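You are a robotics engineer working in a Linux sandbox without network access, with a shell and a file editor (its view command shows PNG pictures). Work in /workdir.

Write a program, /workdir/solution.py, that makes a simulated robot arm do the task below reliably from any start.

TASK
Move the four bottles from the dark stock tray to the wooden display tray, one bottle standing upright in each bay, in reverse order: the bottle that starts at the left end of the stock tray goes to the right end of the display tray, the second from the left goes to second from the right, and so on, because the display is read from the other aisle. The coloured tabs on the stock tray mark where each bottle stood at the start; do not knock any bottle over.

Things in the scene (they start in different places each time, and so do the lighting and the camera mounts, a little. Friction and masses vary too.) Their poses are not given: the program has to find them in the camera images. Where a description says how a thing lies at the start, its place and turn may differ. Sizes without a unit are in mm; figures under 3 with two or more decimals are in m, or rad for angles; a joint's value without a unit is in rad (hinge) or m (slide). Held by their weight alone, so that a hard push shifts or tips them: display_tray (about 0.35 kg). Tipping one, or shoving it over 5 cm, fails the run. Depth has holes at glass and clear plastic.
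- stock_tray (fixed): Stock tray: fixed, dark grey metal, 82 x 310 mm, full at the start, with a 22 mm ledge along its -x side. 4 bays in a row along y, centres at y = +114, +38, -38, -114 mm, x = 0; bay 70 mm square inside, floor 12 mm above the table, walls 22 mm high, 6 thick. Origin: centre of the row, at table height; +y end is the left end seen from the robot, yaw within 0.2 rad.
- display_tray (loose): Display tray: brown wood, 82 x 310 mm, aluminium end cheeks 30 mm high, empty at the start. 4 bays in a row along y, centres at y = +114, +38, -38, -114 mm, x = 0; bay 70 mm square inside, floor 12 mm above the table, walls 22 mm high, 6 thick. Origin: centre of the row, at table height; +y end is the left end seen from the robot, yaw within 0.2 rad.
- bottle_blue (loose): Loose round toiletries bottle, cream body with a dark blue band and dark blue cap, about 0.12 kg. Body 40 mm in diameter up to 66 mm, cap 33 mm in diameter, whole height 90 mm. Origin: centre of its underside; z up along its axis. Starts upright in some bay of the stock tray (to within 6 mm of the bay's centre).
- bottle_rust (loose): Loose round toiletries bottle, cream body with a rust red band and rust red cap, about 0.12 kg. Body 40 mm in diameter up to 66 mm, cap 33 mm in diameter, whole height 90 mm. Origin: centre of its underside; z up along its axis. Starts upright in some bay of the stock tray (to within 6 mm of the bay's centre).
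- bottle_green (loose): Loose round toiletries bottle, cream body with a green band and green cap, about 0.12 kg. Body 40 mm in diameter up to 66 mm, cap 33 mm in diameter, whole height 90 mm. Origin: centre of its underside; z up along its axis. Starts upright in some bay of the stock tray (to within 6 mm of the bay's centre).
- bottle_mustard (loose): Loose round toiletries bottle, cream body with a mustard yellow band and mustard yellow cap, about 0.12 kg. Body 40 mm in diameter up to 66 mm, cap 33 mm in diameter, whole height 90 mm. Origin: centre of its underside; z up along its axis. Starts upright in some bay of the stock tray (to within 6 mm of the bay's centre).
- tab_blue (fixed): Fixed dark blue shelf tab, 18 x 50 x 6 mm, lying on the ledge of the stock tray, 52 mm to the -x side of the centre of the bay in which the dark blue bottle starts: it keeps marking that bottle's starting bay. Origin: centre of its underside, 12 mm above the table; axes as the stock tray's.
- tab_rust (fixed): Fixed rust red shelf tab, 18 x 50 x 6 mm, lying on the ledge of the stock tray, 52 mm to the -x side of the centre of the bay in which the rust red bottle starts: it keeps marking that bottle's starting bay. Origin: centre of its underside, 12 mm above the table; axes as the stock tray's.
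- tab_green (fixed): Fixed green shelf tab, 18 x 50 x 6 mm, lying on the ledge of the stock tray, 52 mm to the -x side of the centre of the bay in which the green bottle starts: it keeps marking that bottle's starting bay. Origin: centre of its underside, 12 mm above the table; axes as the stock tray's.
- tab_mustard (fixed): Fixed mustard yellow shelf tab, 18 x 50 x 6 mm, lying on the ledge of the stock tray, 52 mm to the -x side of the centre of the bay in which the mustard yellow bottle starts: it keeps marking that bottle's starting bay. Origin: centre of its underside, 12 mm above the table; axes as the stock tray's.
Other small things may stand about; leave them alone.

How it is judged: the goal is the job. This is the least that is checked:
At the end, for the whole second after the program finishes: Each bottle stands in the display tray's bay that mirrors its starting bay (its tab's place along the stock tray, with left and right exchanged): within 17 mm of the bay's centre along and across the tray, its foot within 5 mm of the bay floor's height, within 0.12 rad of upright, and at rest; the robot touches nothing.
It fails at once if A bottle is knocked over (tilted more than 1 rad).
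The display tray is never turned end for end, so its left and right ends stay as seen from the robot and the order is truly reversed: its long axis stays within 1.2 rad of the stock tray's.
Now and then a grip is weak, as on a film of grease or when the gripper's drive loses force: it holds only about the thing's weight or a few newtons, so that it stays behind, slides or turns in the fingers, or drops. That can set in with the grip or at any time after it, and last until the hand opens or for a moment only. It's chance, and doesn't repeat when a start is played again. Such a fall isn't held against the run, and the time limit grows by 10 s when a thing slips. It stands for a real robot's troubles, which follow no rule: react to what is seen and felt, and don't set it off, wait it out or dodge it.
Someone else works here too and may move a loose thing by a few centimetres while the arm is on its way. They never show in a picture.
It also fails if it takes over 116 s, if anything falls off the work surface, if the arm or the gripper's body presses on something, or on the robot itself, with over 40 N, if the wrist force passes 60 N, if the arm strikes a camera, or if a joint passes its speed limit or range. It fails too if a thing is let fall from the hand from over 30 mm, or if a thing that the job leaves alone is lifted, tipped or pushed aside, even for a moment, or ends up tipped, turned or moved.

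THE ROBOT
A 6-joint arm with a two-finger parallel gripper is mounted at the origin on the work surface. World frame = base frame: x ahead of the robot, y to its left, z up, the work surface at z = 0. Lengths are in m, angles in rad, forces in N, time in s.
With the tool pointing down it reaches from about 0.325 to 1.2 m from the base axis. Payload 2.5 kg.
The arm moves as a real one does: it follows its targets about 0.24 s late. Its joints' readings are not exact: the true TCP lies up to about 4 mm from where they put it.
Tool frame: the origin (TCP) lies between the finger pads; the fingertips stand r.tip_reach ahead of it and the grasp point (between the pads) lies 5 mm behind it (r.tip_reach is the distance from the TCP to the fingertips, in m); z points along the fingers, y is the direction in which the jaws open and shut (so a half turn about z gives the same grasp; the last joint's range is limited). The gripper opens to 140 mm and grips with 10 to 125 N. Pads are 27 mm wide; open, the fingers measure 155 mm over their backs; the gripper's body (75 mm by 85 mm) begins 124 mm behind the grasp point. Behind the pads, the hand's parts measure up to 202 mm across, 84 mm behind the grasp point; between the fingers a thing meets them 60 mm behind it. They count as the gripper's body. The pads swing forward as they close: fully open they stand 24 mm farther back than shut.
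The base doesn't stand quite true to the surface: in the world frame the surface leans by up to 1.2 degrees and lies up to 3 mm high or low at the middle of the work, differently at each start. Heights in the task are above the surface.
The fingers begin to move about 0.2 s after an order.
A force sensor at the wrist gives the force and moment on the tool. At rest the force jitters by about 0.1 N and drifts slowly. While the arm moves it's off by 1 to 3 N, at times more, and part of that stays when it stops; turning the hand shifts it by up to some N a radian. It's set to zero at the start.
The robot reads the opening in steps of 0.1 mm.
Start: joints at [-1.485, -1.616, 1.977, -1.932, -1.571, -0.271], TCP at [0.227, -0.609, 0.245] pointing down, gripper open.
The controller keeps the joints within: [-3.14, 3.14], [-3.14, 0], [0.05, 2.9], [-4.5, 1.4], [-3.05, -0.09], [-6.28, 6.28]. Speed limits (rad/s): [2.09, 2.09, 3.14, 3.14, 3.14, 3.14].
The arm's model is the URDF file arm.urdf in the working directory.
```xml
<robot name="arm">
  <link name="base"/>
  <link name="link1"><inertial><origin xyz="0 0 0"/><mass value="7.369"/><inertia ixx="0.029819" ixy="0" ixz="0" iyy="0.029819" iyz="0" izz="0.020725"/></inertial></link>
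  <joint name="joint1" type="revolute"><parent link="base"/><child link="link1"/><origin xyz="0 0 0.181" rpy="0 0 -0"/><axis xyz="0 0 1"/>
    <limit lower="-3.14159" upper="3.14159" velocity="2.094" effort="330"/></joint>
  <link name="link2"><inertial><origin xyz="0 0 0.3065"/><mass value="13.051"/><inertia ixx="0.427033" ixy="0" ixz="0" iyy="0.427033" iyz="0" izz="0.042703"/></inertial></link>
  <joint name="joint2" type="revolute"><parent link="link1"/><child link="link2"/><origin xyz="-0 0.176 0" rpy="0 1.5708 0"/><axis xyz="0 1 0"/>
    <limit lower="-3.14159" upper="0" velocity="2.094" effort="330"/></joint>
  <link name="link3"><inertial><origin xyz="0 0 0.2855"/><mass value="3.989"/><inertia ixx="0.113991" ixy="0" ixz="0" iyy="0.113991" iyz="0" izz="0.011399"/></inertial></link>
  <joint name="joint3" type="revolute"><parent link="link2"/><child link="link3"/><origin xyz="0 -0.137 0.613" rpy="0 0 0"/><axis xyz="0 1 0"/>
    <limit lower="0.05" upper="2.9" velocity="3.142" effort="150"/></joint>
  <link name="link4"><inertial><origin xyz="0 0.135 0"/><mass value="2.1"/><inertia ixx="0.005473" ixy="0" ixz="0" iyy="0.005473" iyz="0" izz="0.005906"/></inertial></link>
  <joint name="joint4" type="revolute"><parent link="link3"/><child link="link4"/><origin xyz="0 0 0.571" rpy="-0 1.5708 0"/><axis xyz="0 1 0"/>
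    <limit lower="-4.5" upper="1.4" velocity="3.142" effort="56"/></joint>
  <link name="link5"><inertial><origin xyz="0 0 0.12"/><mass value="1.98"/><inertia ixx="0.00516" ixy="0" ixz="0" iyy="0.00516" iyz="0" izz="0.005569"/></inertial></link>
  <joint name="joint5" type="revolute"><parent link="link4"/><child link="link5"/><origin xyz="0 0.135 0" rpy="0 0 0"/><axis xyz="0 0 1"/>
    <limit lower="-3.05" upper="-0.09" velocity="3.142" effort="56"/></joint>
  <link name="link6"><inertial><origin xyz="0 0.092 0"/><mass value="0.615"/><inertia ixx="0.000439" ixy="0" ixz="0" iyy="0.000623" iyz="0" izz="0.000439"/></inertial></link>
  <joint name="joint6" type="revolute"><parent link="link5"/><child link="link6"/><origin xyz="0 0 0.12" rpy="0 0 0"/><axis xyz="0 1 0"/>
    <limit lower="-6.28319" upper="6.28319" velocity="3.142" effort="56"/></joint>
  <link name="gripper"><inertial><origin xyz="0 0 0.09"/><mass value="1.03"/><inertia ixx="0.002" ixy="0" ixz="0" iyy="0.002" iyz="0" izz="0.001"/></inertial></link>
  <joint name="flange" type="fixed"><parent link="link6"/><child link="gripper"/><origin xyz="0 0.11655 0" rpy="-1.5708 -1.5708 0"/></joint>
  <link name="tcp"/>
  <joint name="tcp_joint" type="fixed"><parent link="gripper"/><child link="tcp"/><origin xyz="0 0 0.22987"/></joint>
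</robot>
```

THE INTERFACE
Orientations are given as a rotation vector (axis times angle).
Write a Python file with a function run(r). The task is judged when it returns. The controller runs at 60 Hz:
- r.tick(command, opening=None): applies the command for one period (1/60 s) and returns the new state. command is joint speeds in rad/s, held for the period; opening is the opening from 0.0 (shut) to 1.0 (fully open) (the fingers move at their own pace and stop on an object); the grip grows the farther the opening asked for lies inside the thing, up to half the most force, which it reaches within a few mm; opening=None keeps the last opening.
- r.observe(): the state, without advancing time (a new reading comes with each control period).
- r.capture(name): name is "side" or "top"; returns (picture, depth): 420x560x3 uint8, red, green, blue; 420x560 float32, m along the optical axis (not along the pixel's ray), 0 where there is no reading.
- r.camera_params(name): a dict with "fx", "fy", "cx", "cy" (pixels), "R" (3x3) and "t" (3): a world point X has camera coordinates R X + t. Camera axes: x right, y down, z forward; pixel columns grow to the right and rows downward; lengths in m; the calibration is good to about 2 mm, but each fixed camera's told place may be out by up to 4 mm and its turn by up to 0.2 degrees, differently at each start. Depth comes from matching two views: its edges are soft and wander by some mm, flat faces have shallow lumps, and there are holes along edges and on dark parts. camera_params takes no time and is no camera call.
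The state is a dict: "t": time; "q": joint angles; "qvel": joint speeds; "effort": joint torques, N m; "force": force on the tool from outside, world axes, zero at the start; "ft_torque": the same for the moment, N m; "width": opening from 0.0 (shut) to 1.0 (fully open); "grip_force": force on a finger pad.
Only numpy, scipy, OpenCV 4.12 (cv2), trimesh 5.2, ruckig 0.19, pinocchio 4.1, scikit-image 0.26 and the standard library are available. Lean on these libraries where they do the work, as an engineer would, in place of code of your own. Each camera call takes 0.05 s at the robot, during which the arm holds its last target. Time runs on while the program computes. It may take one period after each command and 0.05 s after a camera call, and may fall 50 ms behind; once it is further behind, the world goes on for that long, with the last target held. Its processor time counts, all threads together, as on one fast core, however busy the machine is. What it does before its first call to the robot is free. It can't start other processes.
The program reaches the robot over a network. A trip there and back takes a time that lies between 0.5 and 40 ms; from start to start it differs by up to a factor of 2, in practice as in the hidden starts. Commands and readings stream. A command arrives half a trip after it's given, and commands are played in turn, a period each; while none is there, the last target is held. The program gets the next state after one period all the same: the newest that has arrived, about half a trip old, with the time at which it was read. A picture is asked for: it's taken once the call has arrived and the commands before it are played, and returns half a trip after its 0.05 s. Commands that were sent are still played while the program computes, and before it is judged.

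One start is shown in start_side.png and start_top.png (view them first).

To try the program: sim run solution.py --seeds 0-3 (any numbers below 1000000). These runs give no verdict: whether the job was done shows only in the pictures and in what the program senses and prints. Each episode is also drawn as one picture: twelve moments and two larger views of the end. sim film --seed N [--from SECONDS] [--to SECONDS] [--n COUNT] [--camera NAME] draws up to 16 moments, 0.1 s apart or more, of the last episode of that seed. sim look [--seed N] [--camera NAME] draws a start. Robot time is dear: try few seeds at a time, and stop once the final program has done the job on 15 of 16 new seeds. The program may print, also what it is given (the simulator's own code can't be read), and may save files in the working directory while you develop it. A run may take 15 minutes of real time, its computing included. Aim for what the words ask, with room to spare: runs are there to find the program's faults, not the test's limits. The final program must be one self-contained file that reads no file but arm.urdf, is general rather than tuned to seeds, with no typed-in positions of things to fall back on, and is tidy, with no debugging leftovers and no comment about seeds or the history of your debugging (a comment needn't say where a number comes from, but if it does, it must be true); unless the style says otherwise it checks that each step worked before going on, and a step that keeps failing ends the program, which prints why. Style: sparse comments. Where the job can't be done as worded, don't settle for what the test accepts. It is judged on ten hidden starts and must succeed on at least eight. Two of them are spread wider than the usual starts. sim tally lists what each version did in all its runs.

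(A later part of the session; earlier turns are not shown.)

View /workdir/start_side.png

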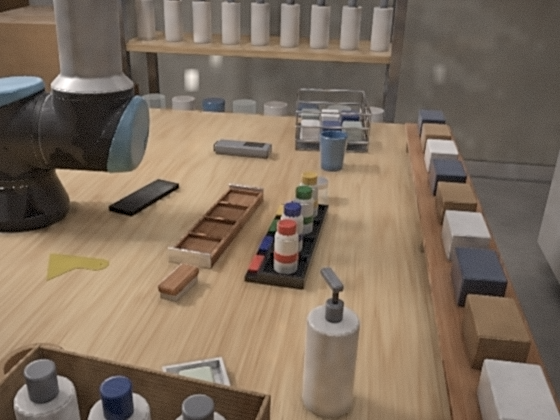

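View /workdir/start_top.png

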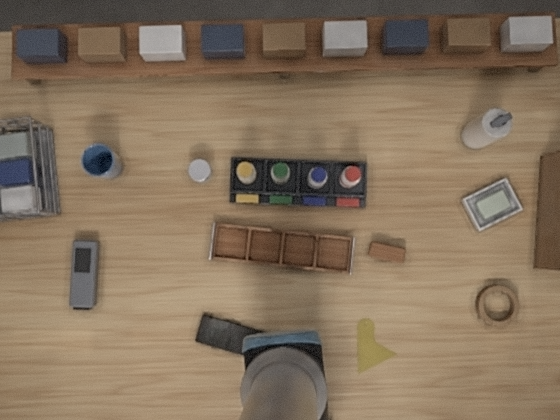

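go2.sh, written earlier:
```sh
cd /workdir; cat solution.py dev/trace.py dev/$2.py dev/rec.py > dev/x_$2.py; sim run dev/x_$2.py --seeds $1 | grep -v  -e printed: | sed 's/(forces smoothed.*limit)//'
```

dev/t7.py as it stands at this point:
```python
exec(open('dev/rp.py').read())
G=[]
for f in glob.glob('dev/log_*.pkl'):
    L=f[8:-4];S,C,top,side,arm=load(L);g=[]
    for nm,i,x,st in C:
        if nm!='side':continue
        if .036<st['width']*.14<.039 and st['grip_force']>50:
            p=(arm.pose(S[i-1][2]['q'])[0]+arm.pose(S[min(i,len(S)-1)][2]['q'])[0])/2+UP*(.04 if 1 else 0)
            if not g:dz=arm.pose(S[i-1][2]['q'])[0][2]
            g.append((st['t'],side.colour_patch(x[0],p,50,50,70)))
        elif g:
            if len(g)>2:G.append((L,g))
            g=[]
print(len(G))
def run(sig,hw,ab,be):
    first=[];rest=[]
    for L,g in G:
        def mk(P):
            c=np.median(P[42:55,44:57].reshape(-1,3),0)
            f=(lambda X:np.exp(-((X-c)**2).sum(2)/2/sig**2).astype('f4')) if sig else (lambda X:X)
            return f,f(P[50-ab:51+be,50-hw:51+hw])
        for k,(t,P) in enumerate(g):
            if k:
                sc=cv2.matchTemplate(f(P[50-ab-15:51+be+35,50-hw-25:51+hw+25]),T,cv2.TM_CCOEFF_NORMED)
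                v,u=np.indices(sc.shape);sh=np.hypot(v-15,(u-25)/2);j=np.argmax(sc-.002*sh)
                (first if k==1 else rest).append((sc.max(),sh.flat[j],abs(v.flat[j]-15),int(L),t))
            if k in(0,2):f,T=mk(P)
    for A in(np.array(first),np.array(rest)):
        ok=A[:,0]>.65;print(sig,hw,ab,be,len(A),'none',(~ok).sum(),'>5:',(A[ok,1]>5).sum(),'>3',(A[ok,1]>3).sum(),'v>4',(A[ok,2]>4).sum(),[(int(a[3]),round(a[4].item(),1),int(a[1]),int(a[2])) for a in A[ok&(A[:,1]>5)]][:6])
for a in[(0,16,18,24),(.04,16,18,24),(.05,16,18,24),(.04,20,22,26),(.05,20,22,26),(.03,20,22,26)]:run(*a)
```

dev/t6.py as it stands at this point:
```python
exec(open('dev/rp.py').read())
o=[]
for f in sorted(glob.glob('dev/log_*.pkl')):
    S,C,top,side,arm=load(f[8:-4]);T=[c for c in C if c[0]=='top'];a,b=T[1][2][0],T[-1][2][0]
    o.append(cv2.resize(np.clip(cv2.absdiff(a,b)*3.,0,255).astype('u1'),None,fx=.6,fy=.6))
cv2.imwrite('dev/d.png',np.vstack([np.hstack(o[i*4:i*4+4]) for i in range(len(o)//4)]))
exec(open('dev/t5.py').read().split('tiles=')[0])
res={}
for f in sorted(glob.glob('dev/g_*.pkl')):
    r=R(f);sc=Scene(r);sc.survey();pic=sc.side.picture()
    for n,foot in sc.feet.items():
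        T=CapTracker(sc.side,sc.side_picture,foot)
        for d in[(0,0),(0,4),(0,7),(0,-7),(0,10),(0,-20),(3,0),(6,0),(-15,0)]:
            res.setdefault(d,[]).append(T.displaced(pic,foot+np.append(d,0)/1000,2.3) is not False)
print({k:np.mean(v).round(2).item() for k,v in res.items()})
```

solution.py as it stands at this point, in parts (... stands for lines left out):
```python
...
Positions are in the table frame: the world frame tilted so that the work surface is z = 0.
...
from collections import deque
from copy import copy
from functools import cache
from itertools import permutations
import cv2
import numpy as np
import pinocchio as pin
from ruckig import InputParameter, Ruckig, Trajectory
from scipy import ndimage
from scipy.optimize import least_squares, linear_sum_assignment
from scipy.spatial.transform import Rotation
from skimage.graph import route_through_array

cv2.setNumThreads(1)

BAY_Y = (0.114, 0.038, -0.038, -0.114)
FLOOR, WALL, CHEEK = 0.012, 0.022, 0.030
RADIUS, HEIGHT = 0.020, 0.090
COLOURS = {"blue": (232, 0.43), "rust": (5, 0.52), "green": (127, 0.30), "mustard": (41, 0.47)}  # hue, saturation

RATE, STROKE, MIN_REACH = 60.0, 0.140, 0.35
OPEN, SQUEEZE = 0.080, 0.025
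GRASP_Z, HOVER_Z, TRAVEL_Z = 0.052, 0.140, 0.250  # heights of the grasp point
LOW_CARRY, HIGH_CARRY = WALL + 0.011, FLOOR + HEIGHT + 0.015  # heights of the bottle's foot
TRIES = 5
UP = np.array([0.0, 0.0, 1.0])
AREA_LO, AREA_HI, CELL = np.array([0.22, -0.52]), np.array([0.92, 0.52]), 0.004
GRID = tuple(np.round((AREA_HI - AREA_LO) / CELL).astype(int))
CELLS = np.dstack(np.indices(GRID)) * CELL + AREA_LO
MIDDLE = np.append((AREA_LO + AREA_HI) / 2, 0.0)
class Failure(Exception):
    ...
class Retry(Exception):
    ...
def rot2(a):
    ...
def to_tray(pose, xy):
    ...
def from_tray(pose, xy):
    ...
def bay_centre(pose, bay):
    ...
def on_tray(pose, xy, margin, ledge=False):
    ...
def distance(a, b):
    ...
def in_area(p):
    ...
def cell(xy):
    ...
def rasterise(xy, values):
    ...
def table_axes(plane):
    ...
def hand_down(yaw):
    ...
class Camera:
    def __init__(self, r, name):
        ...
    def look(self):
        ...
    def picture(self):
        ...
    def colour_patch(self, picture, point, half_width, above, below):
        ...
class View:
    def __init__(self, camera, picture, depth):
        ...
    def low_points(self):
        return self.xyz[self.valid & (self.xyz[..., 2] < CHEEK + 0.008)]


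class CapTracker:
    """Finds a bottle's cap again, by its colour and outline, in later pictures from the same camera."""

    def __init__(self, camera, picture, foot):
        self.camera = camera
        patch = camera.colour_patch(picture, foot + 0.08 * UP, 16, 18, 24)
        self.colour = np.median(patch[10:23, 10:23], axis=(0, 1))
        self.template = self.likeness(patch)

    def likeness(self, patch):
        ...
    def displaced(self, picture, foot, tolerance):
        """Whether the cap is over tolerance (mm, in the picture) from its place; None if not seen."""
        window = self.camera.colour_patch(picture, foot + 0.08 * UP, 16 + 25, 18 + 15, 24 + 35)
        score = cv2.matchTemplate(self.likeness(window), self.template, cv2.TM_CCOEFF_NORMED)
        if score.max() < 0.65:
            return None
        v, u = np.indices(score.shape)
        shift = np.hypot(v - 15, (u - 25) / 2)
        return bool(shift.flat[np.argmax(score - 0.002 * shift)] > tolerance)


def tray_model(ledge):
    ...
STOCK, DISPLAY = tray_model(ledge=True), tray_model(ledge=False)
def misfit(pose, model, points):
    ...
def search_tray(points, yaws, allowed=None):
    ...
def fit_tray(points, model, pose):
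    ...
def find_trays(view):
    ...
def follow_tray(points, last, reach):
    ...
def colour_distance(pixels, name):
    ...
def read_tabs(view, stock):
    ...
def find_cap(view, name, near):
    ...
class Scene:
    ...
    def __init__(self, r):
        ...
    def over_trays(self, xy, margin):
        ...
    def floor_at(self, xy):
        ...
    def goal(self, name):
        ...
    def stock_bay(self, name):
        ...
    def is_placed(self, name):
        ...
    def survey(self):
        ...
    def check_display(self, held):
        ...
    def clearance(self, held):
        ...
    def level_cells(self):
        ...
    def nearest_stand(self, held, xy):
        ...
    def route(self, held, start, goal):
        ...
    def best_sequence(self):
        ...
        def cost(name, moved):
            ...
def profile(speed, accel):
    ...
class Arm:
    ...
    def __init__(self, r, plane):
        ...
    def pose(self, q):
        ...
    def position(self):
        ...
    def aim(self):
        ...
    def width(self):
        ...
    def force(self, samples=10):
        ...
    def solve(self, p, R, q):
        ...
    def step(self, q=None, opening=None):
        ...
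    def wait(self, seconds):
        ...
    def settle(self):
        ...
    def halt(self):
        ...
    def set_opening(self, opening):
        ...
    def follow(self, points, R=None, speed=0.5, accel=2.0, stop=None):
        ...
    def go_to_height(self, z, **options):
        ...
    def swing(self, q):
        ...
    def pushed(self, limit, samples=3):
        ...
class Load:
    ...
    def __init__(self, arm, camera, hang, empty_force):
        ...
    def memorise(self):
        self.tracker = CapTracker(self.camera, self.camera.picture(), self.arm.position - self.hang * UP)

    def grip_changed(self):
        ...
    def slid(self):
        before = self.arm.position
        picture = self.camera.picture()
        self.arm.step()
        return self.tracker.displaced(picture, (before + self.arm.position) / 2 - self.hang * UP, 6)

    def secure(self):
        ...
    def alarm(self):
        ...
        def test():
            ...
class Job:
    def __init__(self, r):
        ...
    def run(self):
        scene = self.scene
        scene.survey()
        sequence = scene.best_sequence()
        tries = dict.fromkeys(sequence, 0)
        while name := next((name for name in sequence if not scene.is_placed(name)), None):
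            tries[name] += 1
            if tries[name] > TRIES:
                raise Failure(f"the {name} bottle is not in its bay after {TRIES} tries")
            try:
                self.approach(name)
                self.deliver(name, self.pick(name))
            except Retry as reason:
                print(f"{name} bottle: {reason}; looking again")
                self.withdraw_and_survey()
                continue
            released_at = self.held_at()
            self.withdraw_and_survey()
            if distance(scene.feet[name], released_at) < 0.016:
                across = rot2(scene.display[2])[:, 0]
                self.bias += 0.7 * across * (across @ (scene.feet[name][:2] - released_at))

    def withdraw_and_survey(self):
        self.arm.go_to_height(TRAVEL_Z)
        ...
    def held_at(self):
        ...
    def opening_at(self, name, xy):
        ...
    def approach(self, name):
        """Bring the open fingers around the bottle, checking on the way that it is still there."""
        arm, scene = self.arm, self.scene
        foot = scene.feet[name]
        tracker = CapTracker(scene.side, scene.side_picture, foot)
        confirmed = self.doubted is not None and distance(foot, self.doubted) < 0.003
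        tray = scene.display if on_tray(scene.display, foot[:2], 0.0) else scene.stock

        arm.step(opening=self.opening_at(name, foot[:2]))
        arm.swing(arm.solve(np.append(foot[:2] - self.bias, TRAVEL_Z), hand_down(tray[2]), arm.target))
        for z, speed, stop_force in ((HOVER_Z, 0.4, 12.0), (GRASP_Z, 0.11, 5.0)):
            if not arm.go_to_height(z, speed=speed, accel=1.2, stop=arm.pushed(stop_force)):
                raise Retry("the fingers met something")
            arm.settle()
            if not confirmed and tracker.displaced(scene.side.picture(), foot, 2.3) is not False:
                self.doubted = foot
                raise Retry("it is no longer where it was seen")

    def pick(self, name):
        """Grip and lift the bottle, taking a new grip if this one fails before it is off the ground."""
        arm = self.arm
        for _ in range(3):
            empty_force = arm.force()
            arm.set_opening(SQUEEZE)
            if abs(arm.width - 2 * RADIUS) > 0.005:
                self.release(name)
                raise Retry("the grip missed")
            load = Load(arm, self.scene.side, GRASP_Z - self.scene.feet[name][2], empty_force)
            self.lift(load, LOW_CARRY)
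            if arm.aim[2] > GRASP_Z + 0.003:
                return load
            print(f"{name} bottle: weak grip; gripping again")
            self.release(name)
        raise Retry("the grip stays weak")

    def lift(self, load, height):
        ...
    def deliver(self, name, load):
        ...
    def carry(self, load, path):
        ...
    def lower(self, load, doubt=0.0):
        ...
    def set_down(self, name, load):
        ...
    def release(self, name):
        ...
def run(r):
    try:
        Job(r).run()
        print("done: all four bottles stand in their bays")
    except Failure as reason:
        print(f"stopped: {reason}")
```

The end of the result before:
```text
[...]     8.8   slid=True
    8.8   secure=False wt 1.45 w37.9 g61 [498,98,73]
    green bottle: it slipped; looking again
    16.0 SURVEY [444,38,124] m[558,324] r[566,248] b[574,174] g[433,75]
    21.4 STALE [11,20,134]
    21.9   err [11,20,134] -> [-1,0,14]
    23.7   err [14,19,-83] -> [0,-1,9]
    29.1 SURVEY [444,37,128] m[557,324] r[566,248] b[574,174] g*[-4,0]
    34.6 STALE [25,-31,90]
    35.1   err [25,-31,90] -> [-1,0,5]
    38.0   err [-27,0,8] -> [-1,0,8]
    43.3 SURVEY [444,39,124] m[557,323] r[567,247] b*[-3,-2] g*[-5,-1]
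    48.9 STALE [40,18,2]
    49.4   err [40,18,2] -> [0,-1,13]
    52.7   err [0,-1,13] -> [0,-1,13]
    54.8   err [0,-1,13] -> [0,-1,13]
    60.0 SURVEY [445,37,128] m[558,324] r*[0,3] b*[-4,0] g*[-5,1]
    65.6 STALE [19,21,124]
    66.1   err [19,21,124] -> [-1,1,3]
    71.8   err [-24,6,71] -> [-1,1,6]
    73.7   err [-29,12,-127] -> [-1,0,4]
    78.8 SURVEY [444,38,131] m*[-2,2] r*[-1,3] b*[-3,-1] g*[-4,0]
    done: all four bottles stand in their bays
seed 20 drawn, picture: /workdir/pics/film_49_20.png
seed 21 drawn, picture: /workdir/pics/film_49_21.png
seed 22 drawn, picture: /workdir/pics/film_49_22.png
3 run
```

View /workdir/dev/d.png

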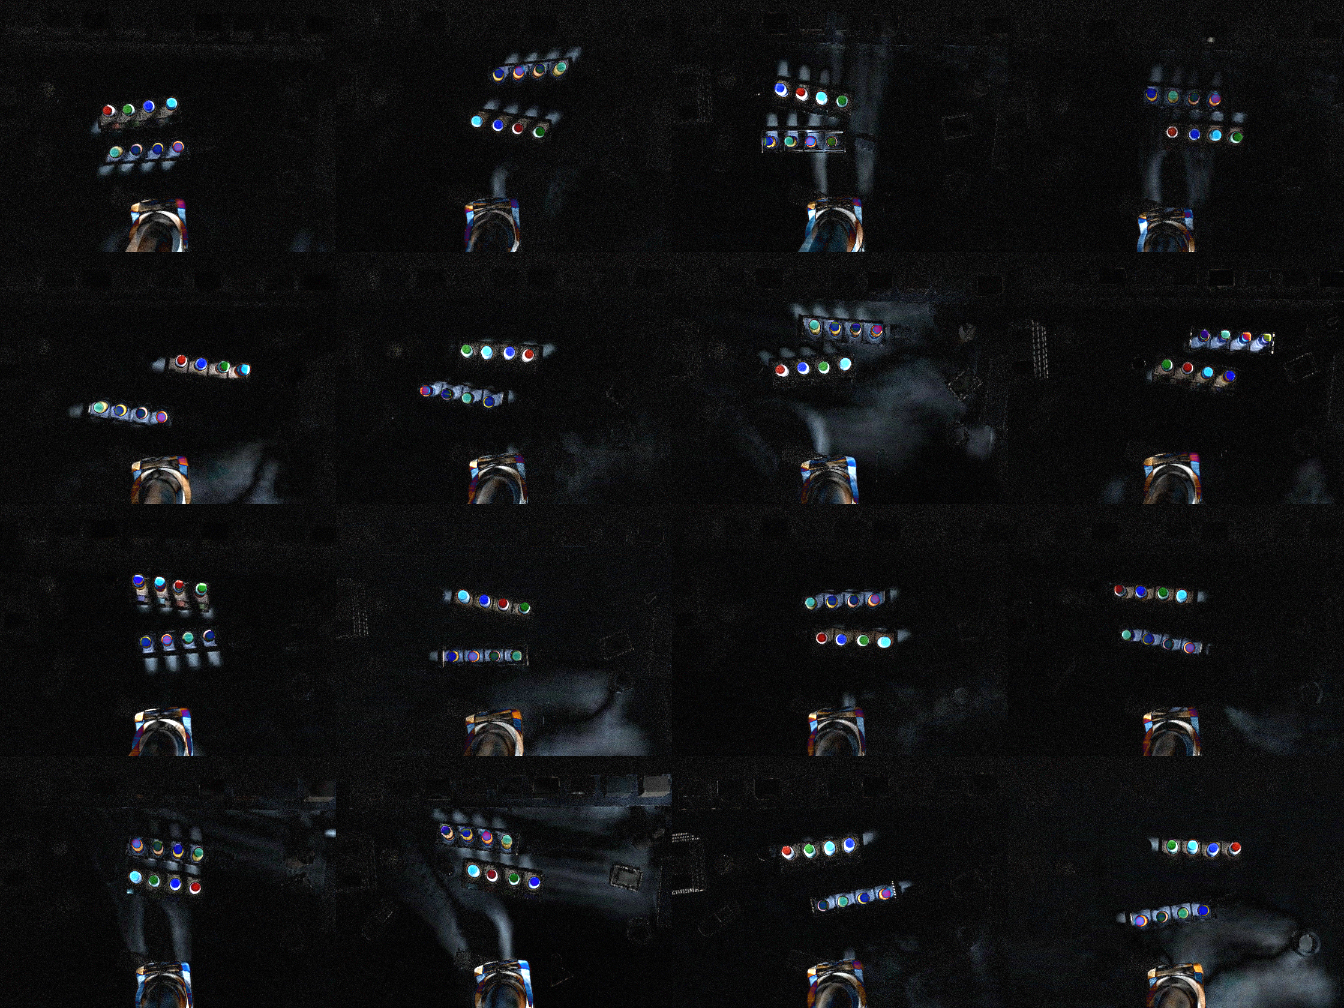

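```bash
cd /workdir; cat > dev/t6.py <<'E'
exec(open('dev/rp.py').read())
rows=[]
for L,t0,t1 in((659951,5,9),(498515,7,11),(492222,52,55.2)):
    S,C,top,side,arm=load(L);o=[];c=None
    for nm,i,x,st in C:
        if nm=='side' and t0<st['t']<t1 and st['grip_force']>50:
            p=arm.pose(st['q'])[0]+UP*.04;P=side.colour_patch(x[0],p,40,35,55)
            if c is None:c=np.median(P[27:40,34:47],axis=(0,1));print(c*100)
            cc=side.R@(p-side.origin);u,v=cc[:2]/cc[2]*side.focal+side.centre;k=.001*side.focal[0]/cc[2]
            im=cv2.warpAffine(x[0],np.array([[k,0,u-40*k],[0,k,v-35*k]]),(81,91),flags=17)[...,::-1]
            l=np.exp(-((P-c)**2).sum(2)/2/.05**2)
            o.append(np.vstack([im,np.dstack([l*255]*3).astype('u1')]))
    o=o[-11:];rows.append(np.hstack(o+[o[0]*0]*(11-len(o))))
cv2.imwrite('dev/d.png',cv2.resize(np.vstack(rows),None,fx=1.8,fy=1.8))
E
python dev/t6.py
```

View /workdir/dev/d.png

```text
[34.2 38.1 27.8]
[47.5 28.5 23.9]
[29.4 41.4 29.4]
```

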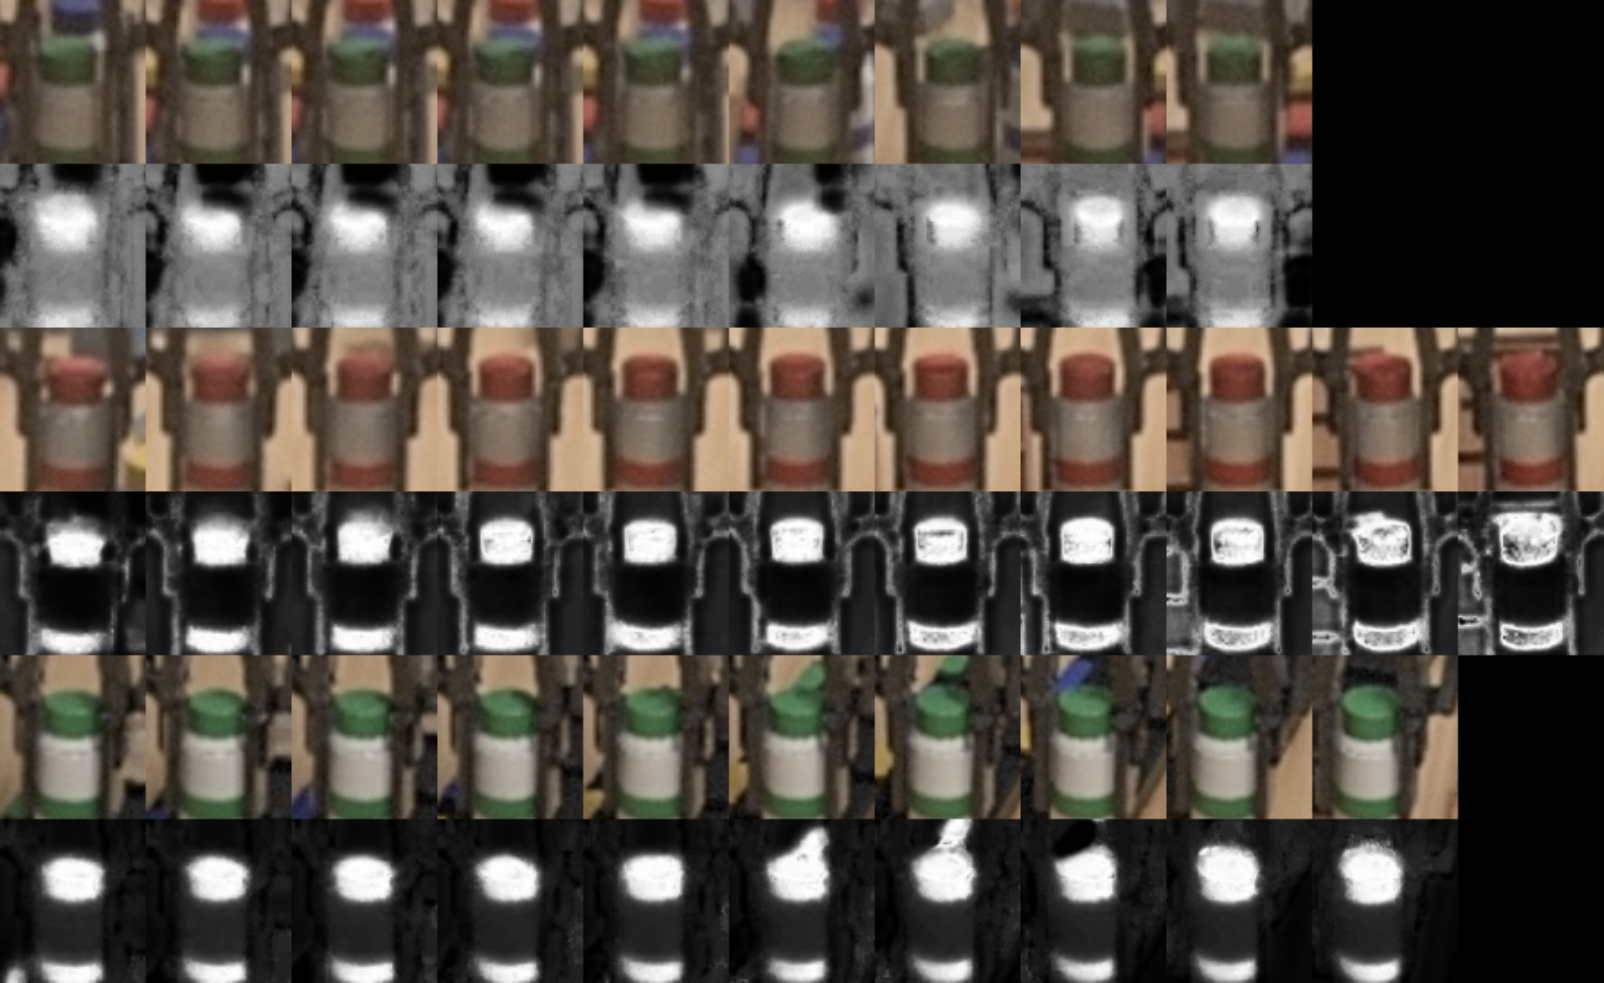

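```bash
cd /workdir; python - <<'E'
s=open('dev/t7.py').read()
s=s.replace("abs(v.flat[j]-15)","v.flat[j]-15").replace("if k in(0,2):f,T=mk(P)","if k in(0,2) or (k>2 and t-g[k-1][0]<.13):f,T=mk(P)")
a=s.index("        ok=A")
s=s[:a]+"""        ok=A[:,0]>.65;print(sig,hw,ab,be,len(A),'none',(~ok).sum(),np.bincount(np.clip(A[ok,2],-7,9).astype(int)+7,minlength=17),[(int(a[3]),round(a[4].item(),1),int(a[2])) for a in A[ok&(A[:,2]>4)]][:6])
for a in[(.05,16,18,24),(.04,16,18,24),(.04,16,8,24),(.05,16,8,24),(.04,12,6,22),(.04,16,12,24)]:run(*a)
"""
open('dev/t7.py','w').write(s)
E
python dev/t7.py
```

```text
80
0.05 16 18 24 80 none 0 [ 0  0  0  0  1  0  4 57 14  2  1  0  1  0  0  0  0] [(659951, 6.7, 5)]
0.05 16 18 24 1169 none 2 [  0   4   2   5  22  65 147 602 239  59  14   6   2   0   0   0   0] [(659951, 6.7, 5), (716930, 26.7, 5)]
0.04 16 18 24 80 none 0 [ 0  0  0  0  1  0  4 62  9  3  0  1  0  0  0  0  0] []
0.04 16 18 24 1169 none 4 [  1   3   3   2  23  60 162 599 234  58  11   7   2   0   0   0   0] [(581894, 9.7, 5), (716930, 26.7, 5)]
0.04 16 8 24 80 none 0 [ 0  0  0  0  0  1  3 69  5  2  0  0  0  0  0  0  0] []
0.04 16 8 24 1169 none 0 [  0   0   0   2   2  48 199 611 221  67  13   4   1   0   0   0   1] [(716930, 26.7, 5), (682893, 64.3, 21)]
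0.05 16 8 24 80 none 0 [ 0  0  0  0  0  1  2 71  4  2  0  0  0  0  0  0  0] []
0.05 16 8 24 1169 none 0 [  0   0   0   2   1  45 199 614 224  66  12   4   1   0   0   0   1] [(716930, 26.7, 5), (682893, 64.3, 22)]
0.04 12 6 22 80 none 0 [ 0  0  0  0  0  1  2 73  3  1  0  0  0  0  0  0  0] []
0.04 12 6 22 1169 none 0 [  0   0   0   0   5  45 204 614 214  70  13   2   1   0   0   0   1] [(716930, 26.7, 5), (682893, 64.3, 21)]
0.04 16 12 24 80 none 0 [ 0  0  0  0  0  0  3 67  6  3  1  0  0  0  0  0  0] []
0.04 16 12 24 1169 none 0 [  0   2   0   3  12  43 175 628 234  55  10   5   1   0   0   0   1] [(716930, 26.7, 5), (682893, 64.9, 11)]
```

```bash
cd /workdir; python - <<'E'
s=open('solution.py').read()
def rep(a,b):
    global s
    assert s.count(a)==1,a
    s=s.replace(a,b)
a=s.index("    def __init__(self, camera, picture, foot):");b=s.index("        if score.max() < 0.65")
s=s[:a]+'''    def __init__(self, camera, picture, foot, above):
        self.camera, self.above = camera, above  # mm of the template above the cap's middle
        self.colour = np.median(camera.colour_patch(picture, foot + CAP_Z * UP, 6, 8, 4), axis=(0, 1))
        self.template = self.likeness(picture, foot, 16, above, 24)

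    def likeness(self, picture, foot, *extent):
        patch = self.camera.colour_patch(picture, foot + CAP_Z * UP, *extent)
        return np.exp(-((patch - self.colour) ** 2).sum(axis=2) / (2 * 0.04 ** 2))

    def displaced(self, picture, foot, tolerance):
        """Whether the cap is over tolerance (mm, in the picture) from its place; None if not seen."""
        window = self.likeness(picture, foot, 16 + 25, self.above + 15, 24 + 35)
        score = cv2.matchTemplate(window, self.template, cv2.TM_CCOEFF_NORMED)
'''+s[b:]
rep("RADIUS, HEIGHT = 0.020, 0.090","RADIUS, HEIGHT, CAP_Z = 0.020, 0.090, 0.080")
rep('''        self.tracker = CapTracker(self.camera, self.camera.picture(), self.arm.position - self.hang * UP)
''','''        # The cap's top edge is left out, as the background behind it changes during a carry.
        self.tracker = CapTracker(self.camera, self.camera.picture(), self.arm.position - self.hang * UP, above=8)
''')
rep("self.hang * UP, 6)","self.hang * UP, 5.5)")
rep("scene.side_picture, foot)","scene.side_picture, foot, above=18)")
rep("GRASP_Z - self.scene.feet[name][2]","arm.aim[2] - self.scene.feet[name][2]")
rep('''(scene.feet[name][:2] - released_at))
''','''(scene.feet[name][:2] - released_at))
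        print("done; distance from the bay's centre:",
              ", ".join(f"{name} {1000 * distance(scene.feet[name], scene.goal(name)):.0f} mm" for name in scene.order))
''')
rep('''        print("done: all four bottles stand in their bays")
''','')
open('solution.py','w').write(s)
E
cat > dev/branch.py <<'E'

# fault injection: 1st approach sees a moved bottle; 1st carry aims onto a wall; later carries go overhead
_B={'n':0}
_ap=Job.approach
def _a(self,name):
    _B['n']+=1
    if _B['n']==1:self.scene.side_picture=np.roll(self.scene.side_picture,3,0)
    _ap(self,name)
Job.approach=_a
_g=Scene.goal
Scene.goal=lambda s,n:_g(s,n)+(rot2(s.display[2])[:,0]*.03 if _B['n']==2 else 0)
_r=Scene.route
def _rr(s,h,a,b):
    x=_r(s,h,a,b)
    return (np.array([a,b]),HIGH_CARRY,2.) if _B['n'] in(4,5) and distance(a,b)>.1 else x
Scene.route=_rr
E
sh dev/go2.sh 23 branch
cat > dev/t6.py <<'E'
exec(open('dev/rp.py').read())
for f in sorted(glob.glob('dev/log_*.pkl'))[:12]:
    S,C,top,side,arm=load(f[8:-4]);P=np.array([arm.pose(s[2]['q'])[0] for s in S[::2]]);k=(P[:,1]<-.36);print(round(P[k,2].min(),3),end=' ')
exec(open('dev/t5.py').read().split('tiles=')[0])
res={}
for f in sorted(glob.glob('dev/g_*.pkl')):
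    r=R(f);sc=Scene(r);sc.survey();pic=sc.side.picture()
    for n,foot in sc.feet.items():
        T=CapTracker(sc.side,sc.side_picture,foot,18)
        for d in[(0,0),(0,7),(0,-10),(6,0)]:
            res.setdefault(d,[]).append(T.displaced(pic,foot+np.append(d,0)/1000,2.3) is not False)
print({k:np.mean(v).round(2).item() for k,v in res.items()})
E
python dev/t6.py
```

```text
seed 23: ran (100.63 s, 2.58 s of it while the program computed)
  peaks : {'wrist_N': 12.83, 'joint_speed': 0.69}
    log 253726
    0.4 SURVEY [662,3,-110] m[503,69] g[488,-6] b[481,-82] r[470,-151]
    rust bottle: it is no longer where it was seen; looking again
    4.9 SURVEY [662,2,-116] m[504,69] g[490,-7] b[481,-82] r[469,-151]
    18.2   halt [705,112,63] F[ 0.2 -0.1  3.8] w38.0 g62
    18.2   lower 11.3
    20.6   halt [705,112,63] F[ 0.2 -0.2  4. ] w38.0 g62
    20.6   lower 11.3
    rust bottle: something is in the way in its bay; looking again
    31.4 SURVEY [662,2,-115] m[504,69] g[489,-7] b[481,-83] r[461,-155]
    48.4 SURVEY [662,3,-111] m[503,69] g[490,-7] b[481,-83] r*[-5,-3]
    66.2 SURVEY [662,3,-118] m*[-1,0] g[489,-7] b[482,-82] r*[-7,-4]
    83.3 SURVEY [662,4,-117] m*[0,-1] g*[1,-2] b[481,-83] r*[-6,-4]
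    98.8 SURVEY [662,3,-119] m*[-1,-1] g*[1,-1] b*[1,-1] r*[-5,-3]
    done; distance from the bay's centre: mustard 1 mm, green 1 mm, blue 2 mm, rust 6 mm
seed 23 drawn, picture: /workdir/pics/film_50_23.png
1 run
0.247 0.251 0.244 0.246 0.255 0.245 0.25 0.255 0.247 0.249 0.255 0.254 {(0, 0): 0.0, (0, 7): 0.9, (0, -10): 1.0, (6, 0): 1.0}
```

```bash
cd /workdir; python - <<'E'
exec(open('dev/rp.py').read())
S,C,top,side,arm=load(253726);print(max(arm.pose(s[2]['q'])[0][2] for s in S if s[2]['grip_force']>50))
E
sed -n '1,45p;135,165p;250,385p' solution.py; awk 'length>120' solution.py; sim run solution.py --seeds 100-107 | sed 's/(forces smoothed.*limit)//'
```

```text
0.16022792096314079
"""Move four bottles from the stock tray to the display tray, in reverse order.

Bottles are carried just above the tray walls, so one that slips stays between the fingers.
Positions are in the table frame: the world frame tilted so that the work surface is z = 0.
"""
from collections import deque
from copy import copy
from functools import cache
from itertools import permutations

import cv2
import numpy as np
import pinocchio as pin
from ruckig import InputParameter, Ruckig, Trajectory
from scipy import ndimage
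from scipy.optimize import least_squares, linear_sum_assignment
from scipy.spatial.transform import Rotation
from skimage.graph import route_through_array

cv2.setNumThreads(1)

BAY_Y = (0.114, 0.038, -0.038, -0.114)
FLOOR, WALL, CHEEK = 0.012, 0.022, 0.030
RADIUS, HEIGHT, CAP_Z = 0.020, 0.090, 0.080
COLOURS = {"blue": (232, 0.43), "rust": (5, 0.52), "green": (127, 0.30), "mustard": (41, 0.47)}  # hue, saturation

RATE, STROKE, MIN_REACH = 60.0, 0.140, 0.35
OPEN, SQUEEZE = 0.080, 0.025
GRASP_Z, HOVER_Z, TRAVEL_Z = 0.052, 0.140, 0.250  # heights of the grasp point
LOW_CARRY, HIGH_CARRY = WALL + 0.011, FLOOR + HEIGHT + 0.015  # heights of the bottle's foot
TRIES = 5

UP = np.array([0.0, 0.0, 1.0])
AREA_LO, AREA_HI, CELL = np.array([0.22, -0.52]), np.array([0.92, 0.52]), 0.004
GRID = tuple(np.round((AREA_HI - AREA_LO) / CELL).astype(int))
CELLS = np.dstack(np.indices(GRID)) * CELL + AREA_LO
MIDDLE = np.append((AREA_LO + AREA_HI) / 2, 0.0)


class Failure(Exception):
    """The job cannot go on."""


class Retry(Exception):
    """This attempt at a bottle is given up; the hand is empty."""
        c = self.R @ (point - self.origin)
        u, v = c[:2] / c[2] * self.focal + self.centre
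        k = 0.001 * self.focal[0] / c[2]
        warp = np.array([[k, 0, u - half_width * k], [0, k, v - above * k]])
        patch = cv2.warpAffine(picture, warp, (2 * half_width + 1, above + below + 1),
                               flags=cv2.INTER_LINEAR | cv2.WARP_INVERSE_MAP).astype(np.float32) + 12
        return patch / patch.sum(axis=2, keepdims=True)


class View:
    def __init__(self, camera, picture, depth):
        self.camera, self.picture = camera, picture
        self.xyz = camera.origin.astype(np.float32) + depth[..., None] * camera.rays
        self.valid = (depth > 0) & in_area(self.xyz)

    def low_points(self):
        return self.xyz[self.valid & (self.xyz[..., 2] < CHEEK + 0.008)]


class CapTracker:
    """Finds a bottle's cap again, by its colour and outline, in later pictures from the same camera."""

    def __init__(self, camera, picture, foot, above):
        self.camera, self.above = camera, above  # mm of the template above the cap's middle
        self.colour = np.median(camera.colour_patch(picture, foot + CAP_Z * UP, 6, 8, 4), axis=(0, 1))
        self.template = self.likeness(picture, foot, 16, above, 24)

    def likeness(self, picture, foot, *extent):
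        patch = self.camera.colour_patch(picture, foot + CAP_Z * UP, *extent)
        return np.exp(-((patch - self.colour) ** 2).sum(axis=2) / (2 * 0.04 ** 2))

    return abs(hsv[:, 1] * np.exp(1j * np.radians(hsv[:, 0] - hue)) - saturation) / saturation


def read_tabs(view, stock):
    """Bottle names by stock bay, left to right."""
    local, cost = to_tray(stock, view.xyz[..., :2]), []
    for bay in BAY_Y:
        tab = view.picture[view.valid & (abs(local[..., 0] + 0.052) < 0.006) & (abs(local[..., 1] - bay) < 0.018)]
        cost.append([np.median(colour_distance(tab, name)) if len(tab) else 1.0 for name in COLOURS])
    bays, names = linear_sum_assignment(cost)
    if np.sort(np.array(cost)[bays, names])[-2] > 0.7:
        raise Failure("cannot read the tabs on the stock tray")
    return [list(COLOURS)[k] for k in names]


def find_cap(view, name, near):
    """Centre of the top of a standing bottle, seen from above; None if there is none."""
    region = view.valid & (view.xyz[..., 2] > 0.06) & (view.xyz[..., 2] < 0.13)
    if not region.any():
        return None
    mask = np.zeros(region.shape, np.uint8)
    mask[region] = colour_distance(view.picture[region], name) < (0.35 if name == "mustard" else 0.6)
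    mask = cv2.morphologyEx(cv2.medianBlur(mask, 3), cv2.MORPH_OPEN, np.ones((5, 5)))
    count, labels, stats, centroids = cv2.connectedComponentsWithStats(mask, connectivity=4)
    camera, caps = view.camera, []
    for k in range(1, count):
        if 60 < stats[k, cv2.CC_STAT_AREA] < 400:
            top = np.median(view.xyz[(labels == k) & region, 2])
            ray = np.append((centroids[k] - camera.centre) / camera.focal, 1.0) @ camera.R
            cap = np.append((camera.origin + ray * (top - 0.005 - camera.origin[2]) / ray[2])[:2], top)
            if top > HEIGHT - 0.012 and distance(cap, near) < 0.12:
                caps.append(cap)
    return min(caps, key=lambda cap: distance(cap, near), default=None)


class Scene:
    """What is known of the trays, the bottles and the things around them."""

    def __init__(self, r):
        self.top, self.side = Camera(r, "top"), Camera(r, "side")
        self.plane = (self.top.plane + self.side.plane) / 2
        self.plane[2] = np.clip(self.plane[2], -0.003, 0.003)

        view, points = self.top.look(), self.side.look().low_points()
        self.stock, self.display = find_trays(view)
        self.order = read_tabs(view, self.stock)

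        # The cameras' calibration errors are independent: bring both to a common mean.
        gap = np.mean([fit_tray(points, model, pose)[0] - pose
                       for model, pose in ((STOCK, self.stock), (DISPLAY, self.display))], axis=0)[:2]
        for place in (self.top.origin, self.stock, self.display):
            place[:2] += 0.4 * gap
        self.side.origin[:2] -= 0.6 * gap
        self.feet = {name: np.append(self.stock_bay(name), FLOOR) for name in self.order}

    def over_trays(self, xy, margin):
        return on_tray(self.stock, xy, margin, ledge=True) | on_tray(self.display, xy, margin)

    def floor_at(self, xy):
        return FLOOR * self.over_trays(xy, 0.0)

    def goal(self, name):
        return bay_centre(self.display, 3 - self.order.index(name))

    def stock_bay(self, name):
        return bay_centre(self.stock, self.order.index(name))

    def is_placed(self, name):
        return abs((self.feet[name][:2] - self.goal(name)) @ rot2(self.display[2])).max() < 0.012

    def survey(self):
        """Find everything loose again; the arm must be out of the top camera's view."""
        for _ in range(3):
            view = self.top.look()
            points = view.low_points()
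            pose, share = follow_tray(points[~on_tray(self.stock, points[:, :2], 0.004, True)], self.display, 0.09)
            caps = {name: find_cap(view, name, foot) for name, foot in self.feet.items()}
            missing = [f"the {name} bottle standing" for name, cap in caps.items() if cap is None]
            if share < 0.7:
                missing.append("the display tray")
            if not missing:
                break
        else:
            raise Failure("cannot see " + " or ".join(missing))
        self.display = pose
        self.feet = {name: np.append(cap[:2], self.floor_at(cap[:2])) for name, cap in caps.items()}
        self.side_picture = self.side.picture()

        points = view.xyz[view.valid]
        self.clutter = cv2.medianBlur(rasterise(points[:, :2], points[:, 2]), 3)
        self.clutter[self.over_trays(CELLS, 0.01)] = 0
        for foot in self.feet.values():
            self.clutter[distance(CELLS, foot) < 0.04] = 0

    def check_display(self, held):
        """Follow the display tray while the arm hides part of it."""
        points = np.vstack([self.top.look().low_points(), self.side.look().low_points()])
        points = points[~on_tray(self.stock, points[:, :2], 0.008, True) & (self.clutter[cell(points[:, :2])] < 0.008)]
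        pose, share = follow_tray(points, self.display, 0.055)
        if share < 0.6 or max(distance(bay_centre(pose, k), bay_centre(self.display, k)) for k in (0, 3)) < 0.004:
            return
        print("the display tray has moved")
        for name, foot in self.feet.items():
            if name != held and on_tray(self.display, foot[:2], 0.0):
                foot[:2] = from_tray(pose, to_tray(self.display, foot[:2]))
        self.display = pose

    def clearance(self, held):
        """Free room around the hand and the bottle it holds at low carrying height, per cell."""
        tall = self.clutter > 0.04
        for name, foot in self.feet.items():
            if name != held:
                tall |= distance(CELLS, foot) <= RADIUS
        local = abs(to_tray(self.display, CELLS))
        cheeks = (local[..., 0] <= 0.041) & (abs(local[..., 1] - 0.157) <= 0.003)
        jaws = to_tray(np.array([0, 0, (self.stock[2] + self.display[2]) / 2]), np.dstack(np.mgrid[-8:9, -8:9]))
        blocked = cv2.dilate(tall.astype(np.uint8), (abs(jaws[..., 1]) < 0.6).astype(np.uint8)) > 0
        blocked |= cheeks | (self.clutter > 0.012)
        return ndimage.distance_transform_edt(~blocked) * CELL - RADIUS

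    def level_cells(self):
        """Where a bottle would stand clear of every wall."""
        level = ~self.over_trays(CELLS, RADIUS + 0.006)
        for pose in (self.stock, self.display):
            local = to_tray(pose, CELLS)
            for bay in BAY_Y:
                level |= (abs(local[..., 0]) < 0.011) & (abs(local[..., 1] - bay) < 0.011)
        return level

    def nearest_stand(self, held, xy):
        spots = CELLS[self.level_cells() & (self.clearance(held) > 0.004)]
        spot = spots[np.argmin(distance(spots, xy))]
        if not self.over_trays(spot, 0.0):
            return spot
        bays = [bay_centre(pose, k) for pose in (self.stock, self.display) for k in range(4)]
        return min(bays, key=lambda bay: distance(bay, spot))
seed 100: ran (64.88 s, 0.49 s of it while the program computed)
  peaks : {'wrist_N': 11.09, 'joint_speed': 0.7}
  printed:
    done; distance from the bay's centre: green 5 mm, blue 2 mm, rust 3 mm, mustard 3 mm
seed 101: ran (72.3 s, 0.57 s of it while the program computed)
  peaks : {'wrist_N': 19.21, 'joint_speed': 0.7}
  printed:
    done; distance from the bay's centre: mustard 6 mm, rust 3 mm, green 4 mm, blue 2 mm
seed 102: ran (66.31 s, 0.54 s of it while the program computed)
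  peaks : {'wrist_N': 11.4, 'joint_speed': 0.7}
  printed:
    rust bottle: weak grip; gripping again
    done; distance from the bay's centre: blue 5 mm, rust 5 mm, mustard 2 mm, green 2 mm
seed 103: ran (77.03 s, 0.53 s of it while the program computed)
  peaks : {'wrist_N': 15.36, 'joint_speed': 0.69}
  printed:
    mustard bottle: weak grip; gripping again
    blue bottle: it slipped; looking again
    done; distance from the bay's centre: blue 1 mm, mustard 2 mm, rust 3 mm, green 4 mm
seed 104: ran (64.79 s, 0.53 s of it while the program computed)
  peaks : {'wrist_N': 12.22, 'joint_speed': 0.7}
  printed:
    blue bottle: weak grip; gripping again
    blue bottle: weak grip; gripping again
    done; distance from the bay's centre: rust 3 mm, blue 3 mm, green 3 mm, mustard 6 mm
seed 105: ran (69.99 s, 0.57 s of it while the program computed)
  peaks : {'wrist_N': 11.6, 'joint_speed': 0.7}
  printed:
    done; distance from the bay's centre: mustard 2 mm, blue 1 mm, green 2 mm, rust 3 mm
seed 106: ran (81.57 s, 0.49 s of it while the program computed)
  peaks : {'wrist_N': 15.83, 'joint_speed': 0.69}
  printed:
    rust bottle: weak grip; gripping again
    blue bottle: weak grip; gripping again
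    blue bottle: it slipped; looking again
    done; distance from the bay's centre: rust 1 mm, blue 2 mm, mustard 2 mm, green 1 mm
seed 107: ran (67.08 s, 0.53 s of it while the program computed)
  peaks : {'wrist_N': 14.53, 'joint_speed': 0.7}
  printed:
    done; distance from the bay's centre: green 3 mm, mustard 2 mm, rust 6 mm, blue 3 mm
seed 100 drawn, picture: /workdir/pics/film_58_100.png
seed 101 drawn, picture: /workdir/pics/film_58_101.png
seed 102 drawn, picture: /workdir/pics/film_58_102.png
seed 103 drawn, picture: /workdir/pics/film_58_103.png
seed 104 drawn, picture: /workdir/pics/film_58_104.png
seed 105 drawn, picture: /workdir/pics/film_58_105.png
seed 106 drawn, picture: /workdir/pics/film_58_106.png
seed 107 drawn, picture: /workdir/pics/film_58_107.png
8 run
```

```bash
cd /workdir; cat > dev/t8.py <<'E'
exec(open('dev/t5.py').read().split('tiles=')[0])
def var(f,gain=(1,1,1),add=0,yaw=0,sh=(0,0)):
    r=R(f);Z=Rotation.from_rotvec([0,0,yaw]).as_matrix();c=np.array([.56,0,0]);d=c-Z@c+[*sh,0]
    for n in('top','side'):
        r.d[n]=[(np.clip(a*np.array(gain)+add,0,255).astype('u1'),b) for a,b in r.d[n]]
        p=r.d[n+'_p'];p['R']=p['R']@Z.T;p['t']=p['t']-p['R']@d
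    sc=Scene(r);sc.survey()
    return sc.order,np.array([(np.append(x[:2],0)-d)@Z for x in[*sc.feet.values(),sc.goal(sc.order[0]),sc.goal(sc.order[3])]])
F=sorted(glob.glob('dev/g_*.pkl'));base={f:var(f) for f in F}
for k in[dict(gain=(1.07,1,.9)),dict(gain=(.93,1,1.1)),dict(gain=(.55,)*3),dict(gain=(1.35,)*3),dict(gain=(.85,)*3,add=30),dict(yaw=.25,sh=(0,.1)),dict(yaw=-.25,sh=(0,-.12)),dict(sh=(.07,0)),dict(sh=(-.07,0))]:
    e=[];bad=[]
    for f in F:
        try:
            o,p=var(f,**k);assert o==base[f][0],'order';e.append(distance(p,base[f][1]).max()*1000)
        except Exception as x:bad.append(str(x))
    print(k,np.sort(e)[-3:],len(bad),set(bad),flush=True)
E
OMP_NUM_THREADS=1 python dev/t8.py
```

View /workdir/pics/film_58_106.png

```text
{'gain': (1.07, 1, 0.9)} [2.7 3.2 3.2] 2 {'cannot see the green bottle standing'}
{'gain': (0.93, 1, 1.1)} [2.1 2.3 2.7] 3 {'cannot see the mustard bottle standing'}
{'gain': (0.55, 0.55, 0.55)} [0.5 0.6 0.6] 0 set()
{'gain': (1.35, 1.35, 1.35)} [1.4 1.5 2.2] 2 {'cannot see the mustard bottle standing'}
{'gain': (0.85, 0.85, 0.85), 'add': 30} [1.5 1.6 1.8] 0 set()
{'yaw': 0.25, 'sh': (0, 0.1)} [0.3 0.3 0.4] 0 set()
{'yaw': -0.25, 'sh': (0, -0.12)} [0.2 0.2 0.2] 0 set()
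{'sh': (0.07, 0)} [0.2 0.3 0.3] 0 set()
{'sh': (-0.07, 0)} [0.2 0.2 0.3] 0 set()
```

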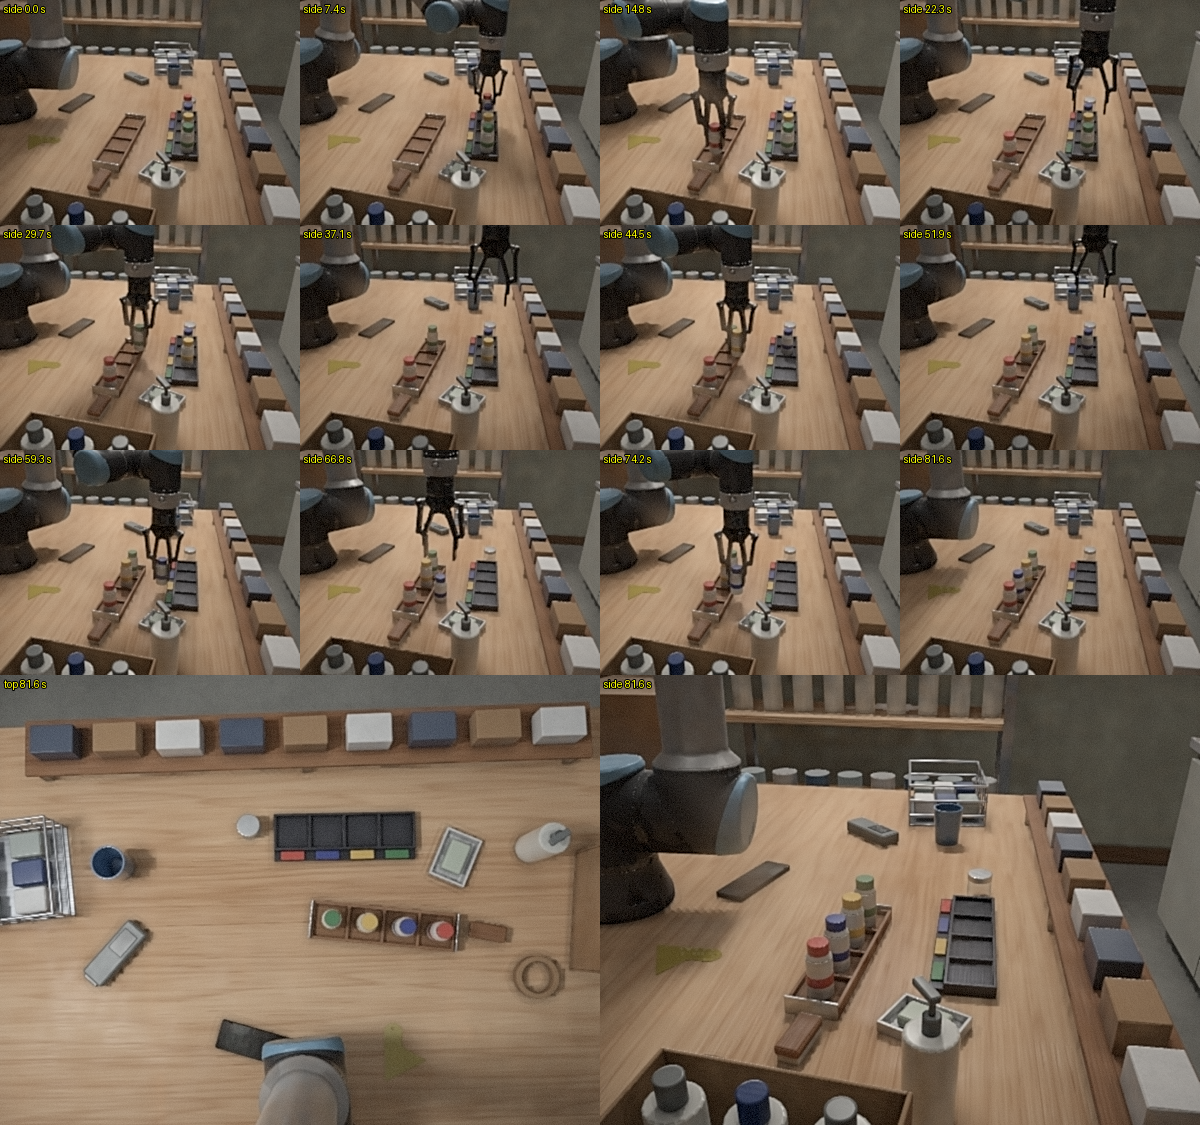

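```bash
cd /workdir; python - <<'E'
s=open('solution.py').read()
a=s.index("def find_cap(");b=s.index("class Scene:")
s=s[:a]+'''def find_cap(view, name, near):
    """Centre of the top of a standing bottle, seen from above; None if there is none."""
    camera = view.camera
    region = view.valid & (view.xyz[..., 2] > 0.06) & (view.xyz[..., 2] < 0.13)
    if not region.any():
        return None
    unlike = np.full(region.shape, np.inf)
    unlike[region] = colour_distance(view.picture[region], name)
    # Mustard lies close to the bodies' cream, so its gate starts tighter.
    for gate in np.arange(0.35 if name == "mustard" else 0.6, 0.95, 0.1):
        mask = cv2.medianBlur((unlike < gate).astype(np.uint8), 3)
        mask = cv2.morphologyEx(mask, cv2.MORPH_OPEN, np.ones((5, 5)))
        count, labels, stats, centroids = cv2.connectedComponentsWithStats(mask, connectivity=4)
        caps = []
        for k in range(1, count):
            if 90 < stats[k, cv2.CC_STAT_AREA] < 400:
                top = np.median(view.xyz[(labels == k) & region, 2])
                ray = np.append((centroids[k] - camera.centre) / camera.focal, 1.0) @ camera.R
                cap = np.append((camera.origin + ray * (top - 0.005 - camera.origin[2]) / ray[2])[:2], top)
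                if top > HEIGHT - 0.012 and distance(cap, near) < 0.12:
                    caps.append(cap)
        if caps:
            return min(caps, key=lambda cap: distance(cap, near))
    return None


'''+s[b:]
open('solution.py','w').write(s)
E
OMP_NUM_THREADS=1 python dev/t8.py
```

```text
{'gain': (1.07, 1, 0.9)} [2.7 3.2 3.2] 0 set()
{'gain': (0.93, 1, 1.1)} [2.1 2.1 2.9] 0 set()
{'gain': (0.55, 0.55, 0.55)} [0.5 0.6 0.6] 0 set()
{'gain': (1.35, 1.35, 1.35)} [2.2 2.9 4.8] 0 set()
{'gain': (0.85, 0.85, 0.85), 'add': 30} [1.5 1.6 1.8] 0 set()
{'yaw': 0.25, 'sh': (0, 0.1)} [0.3 0.3 0.4] 0 set()
{'yaw': -0.25, 'sh': (0, -0.12)} [0.2 0.2 0.2] 0 set()
{'sh': (0.07, 0)} [0.2 0.3 0.3] 0 set()
{'sh': (-0.07, 0)} [0.2 0.2 0.3] 0 set()
```

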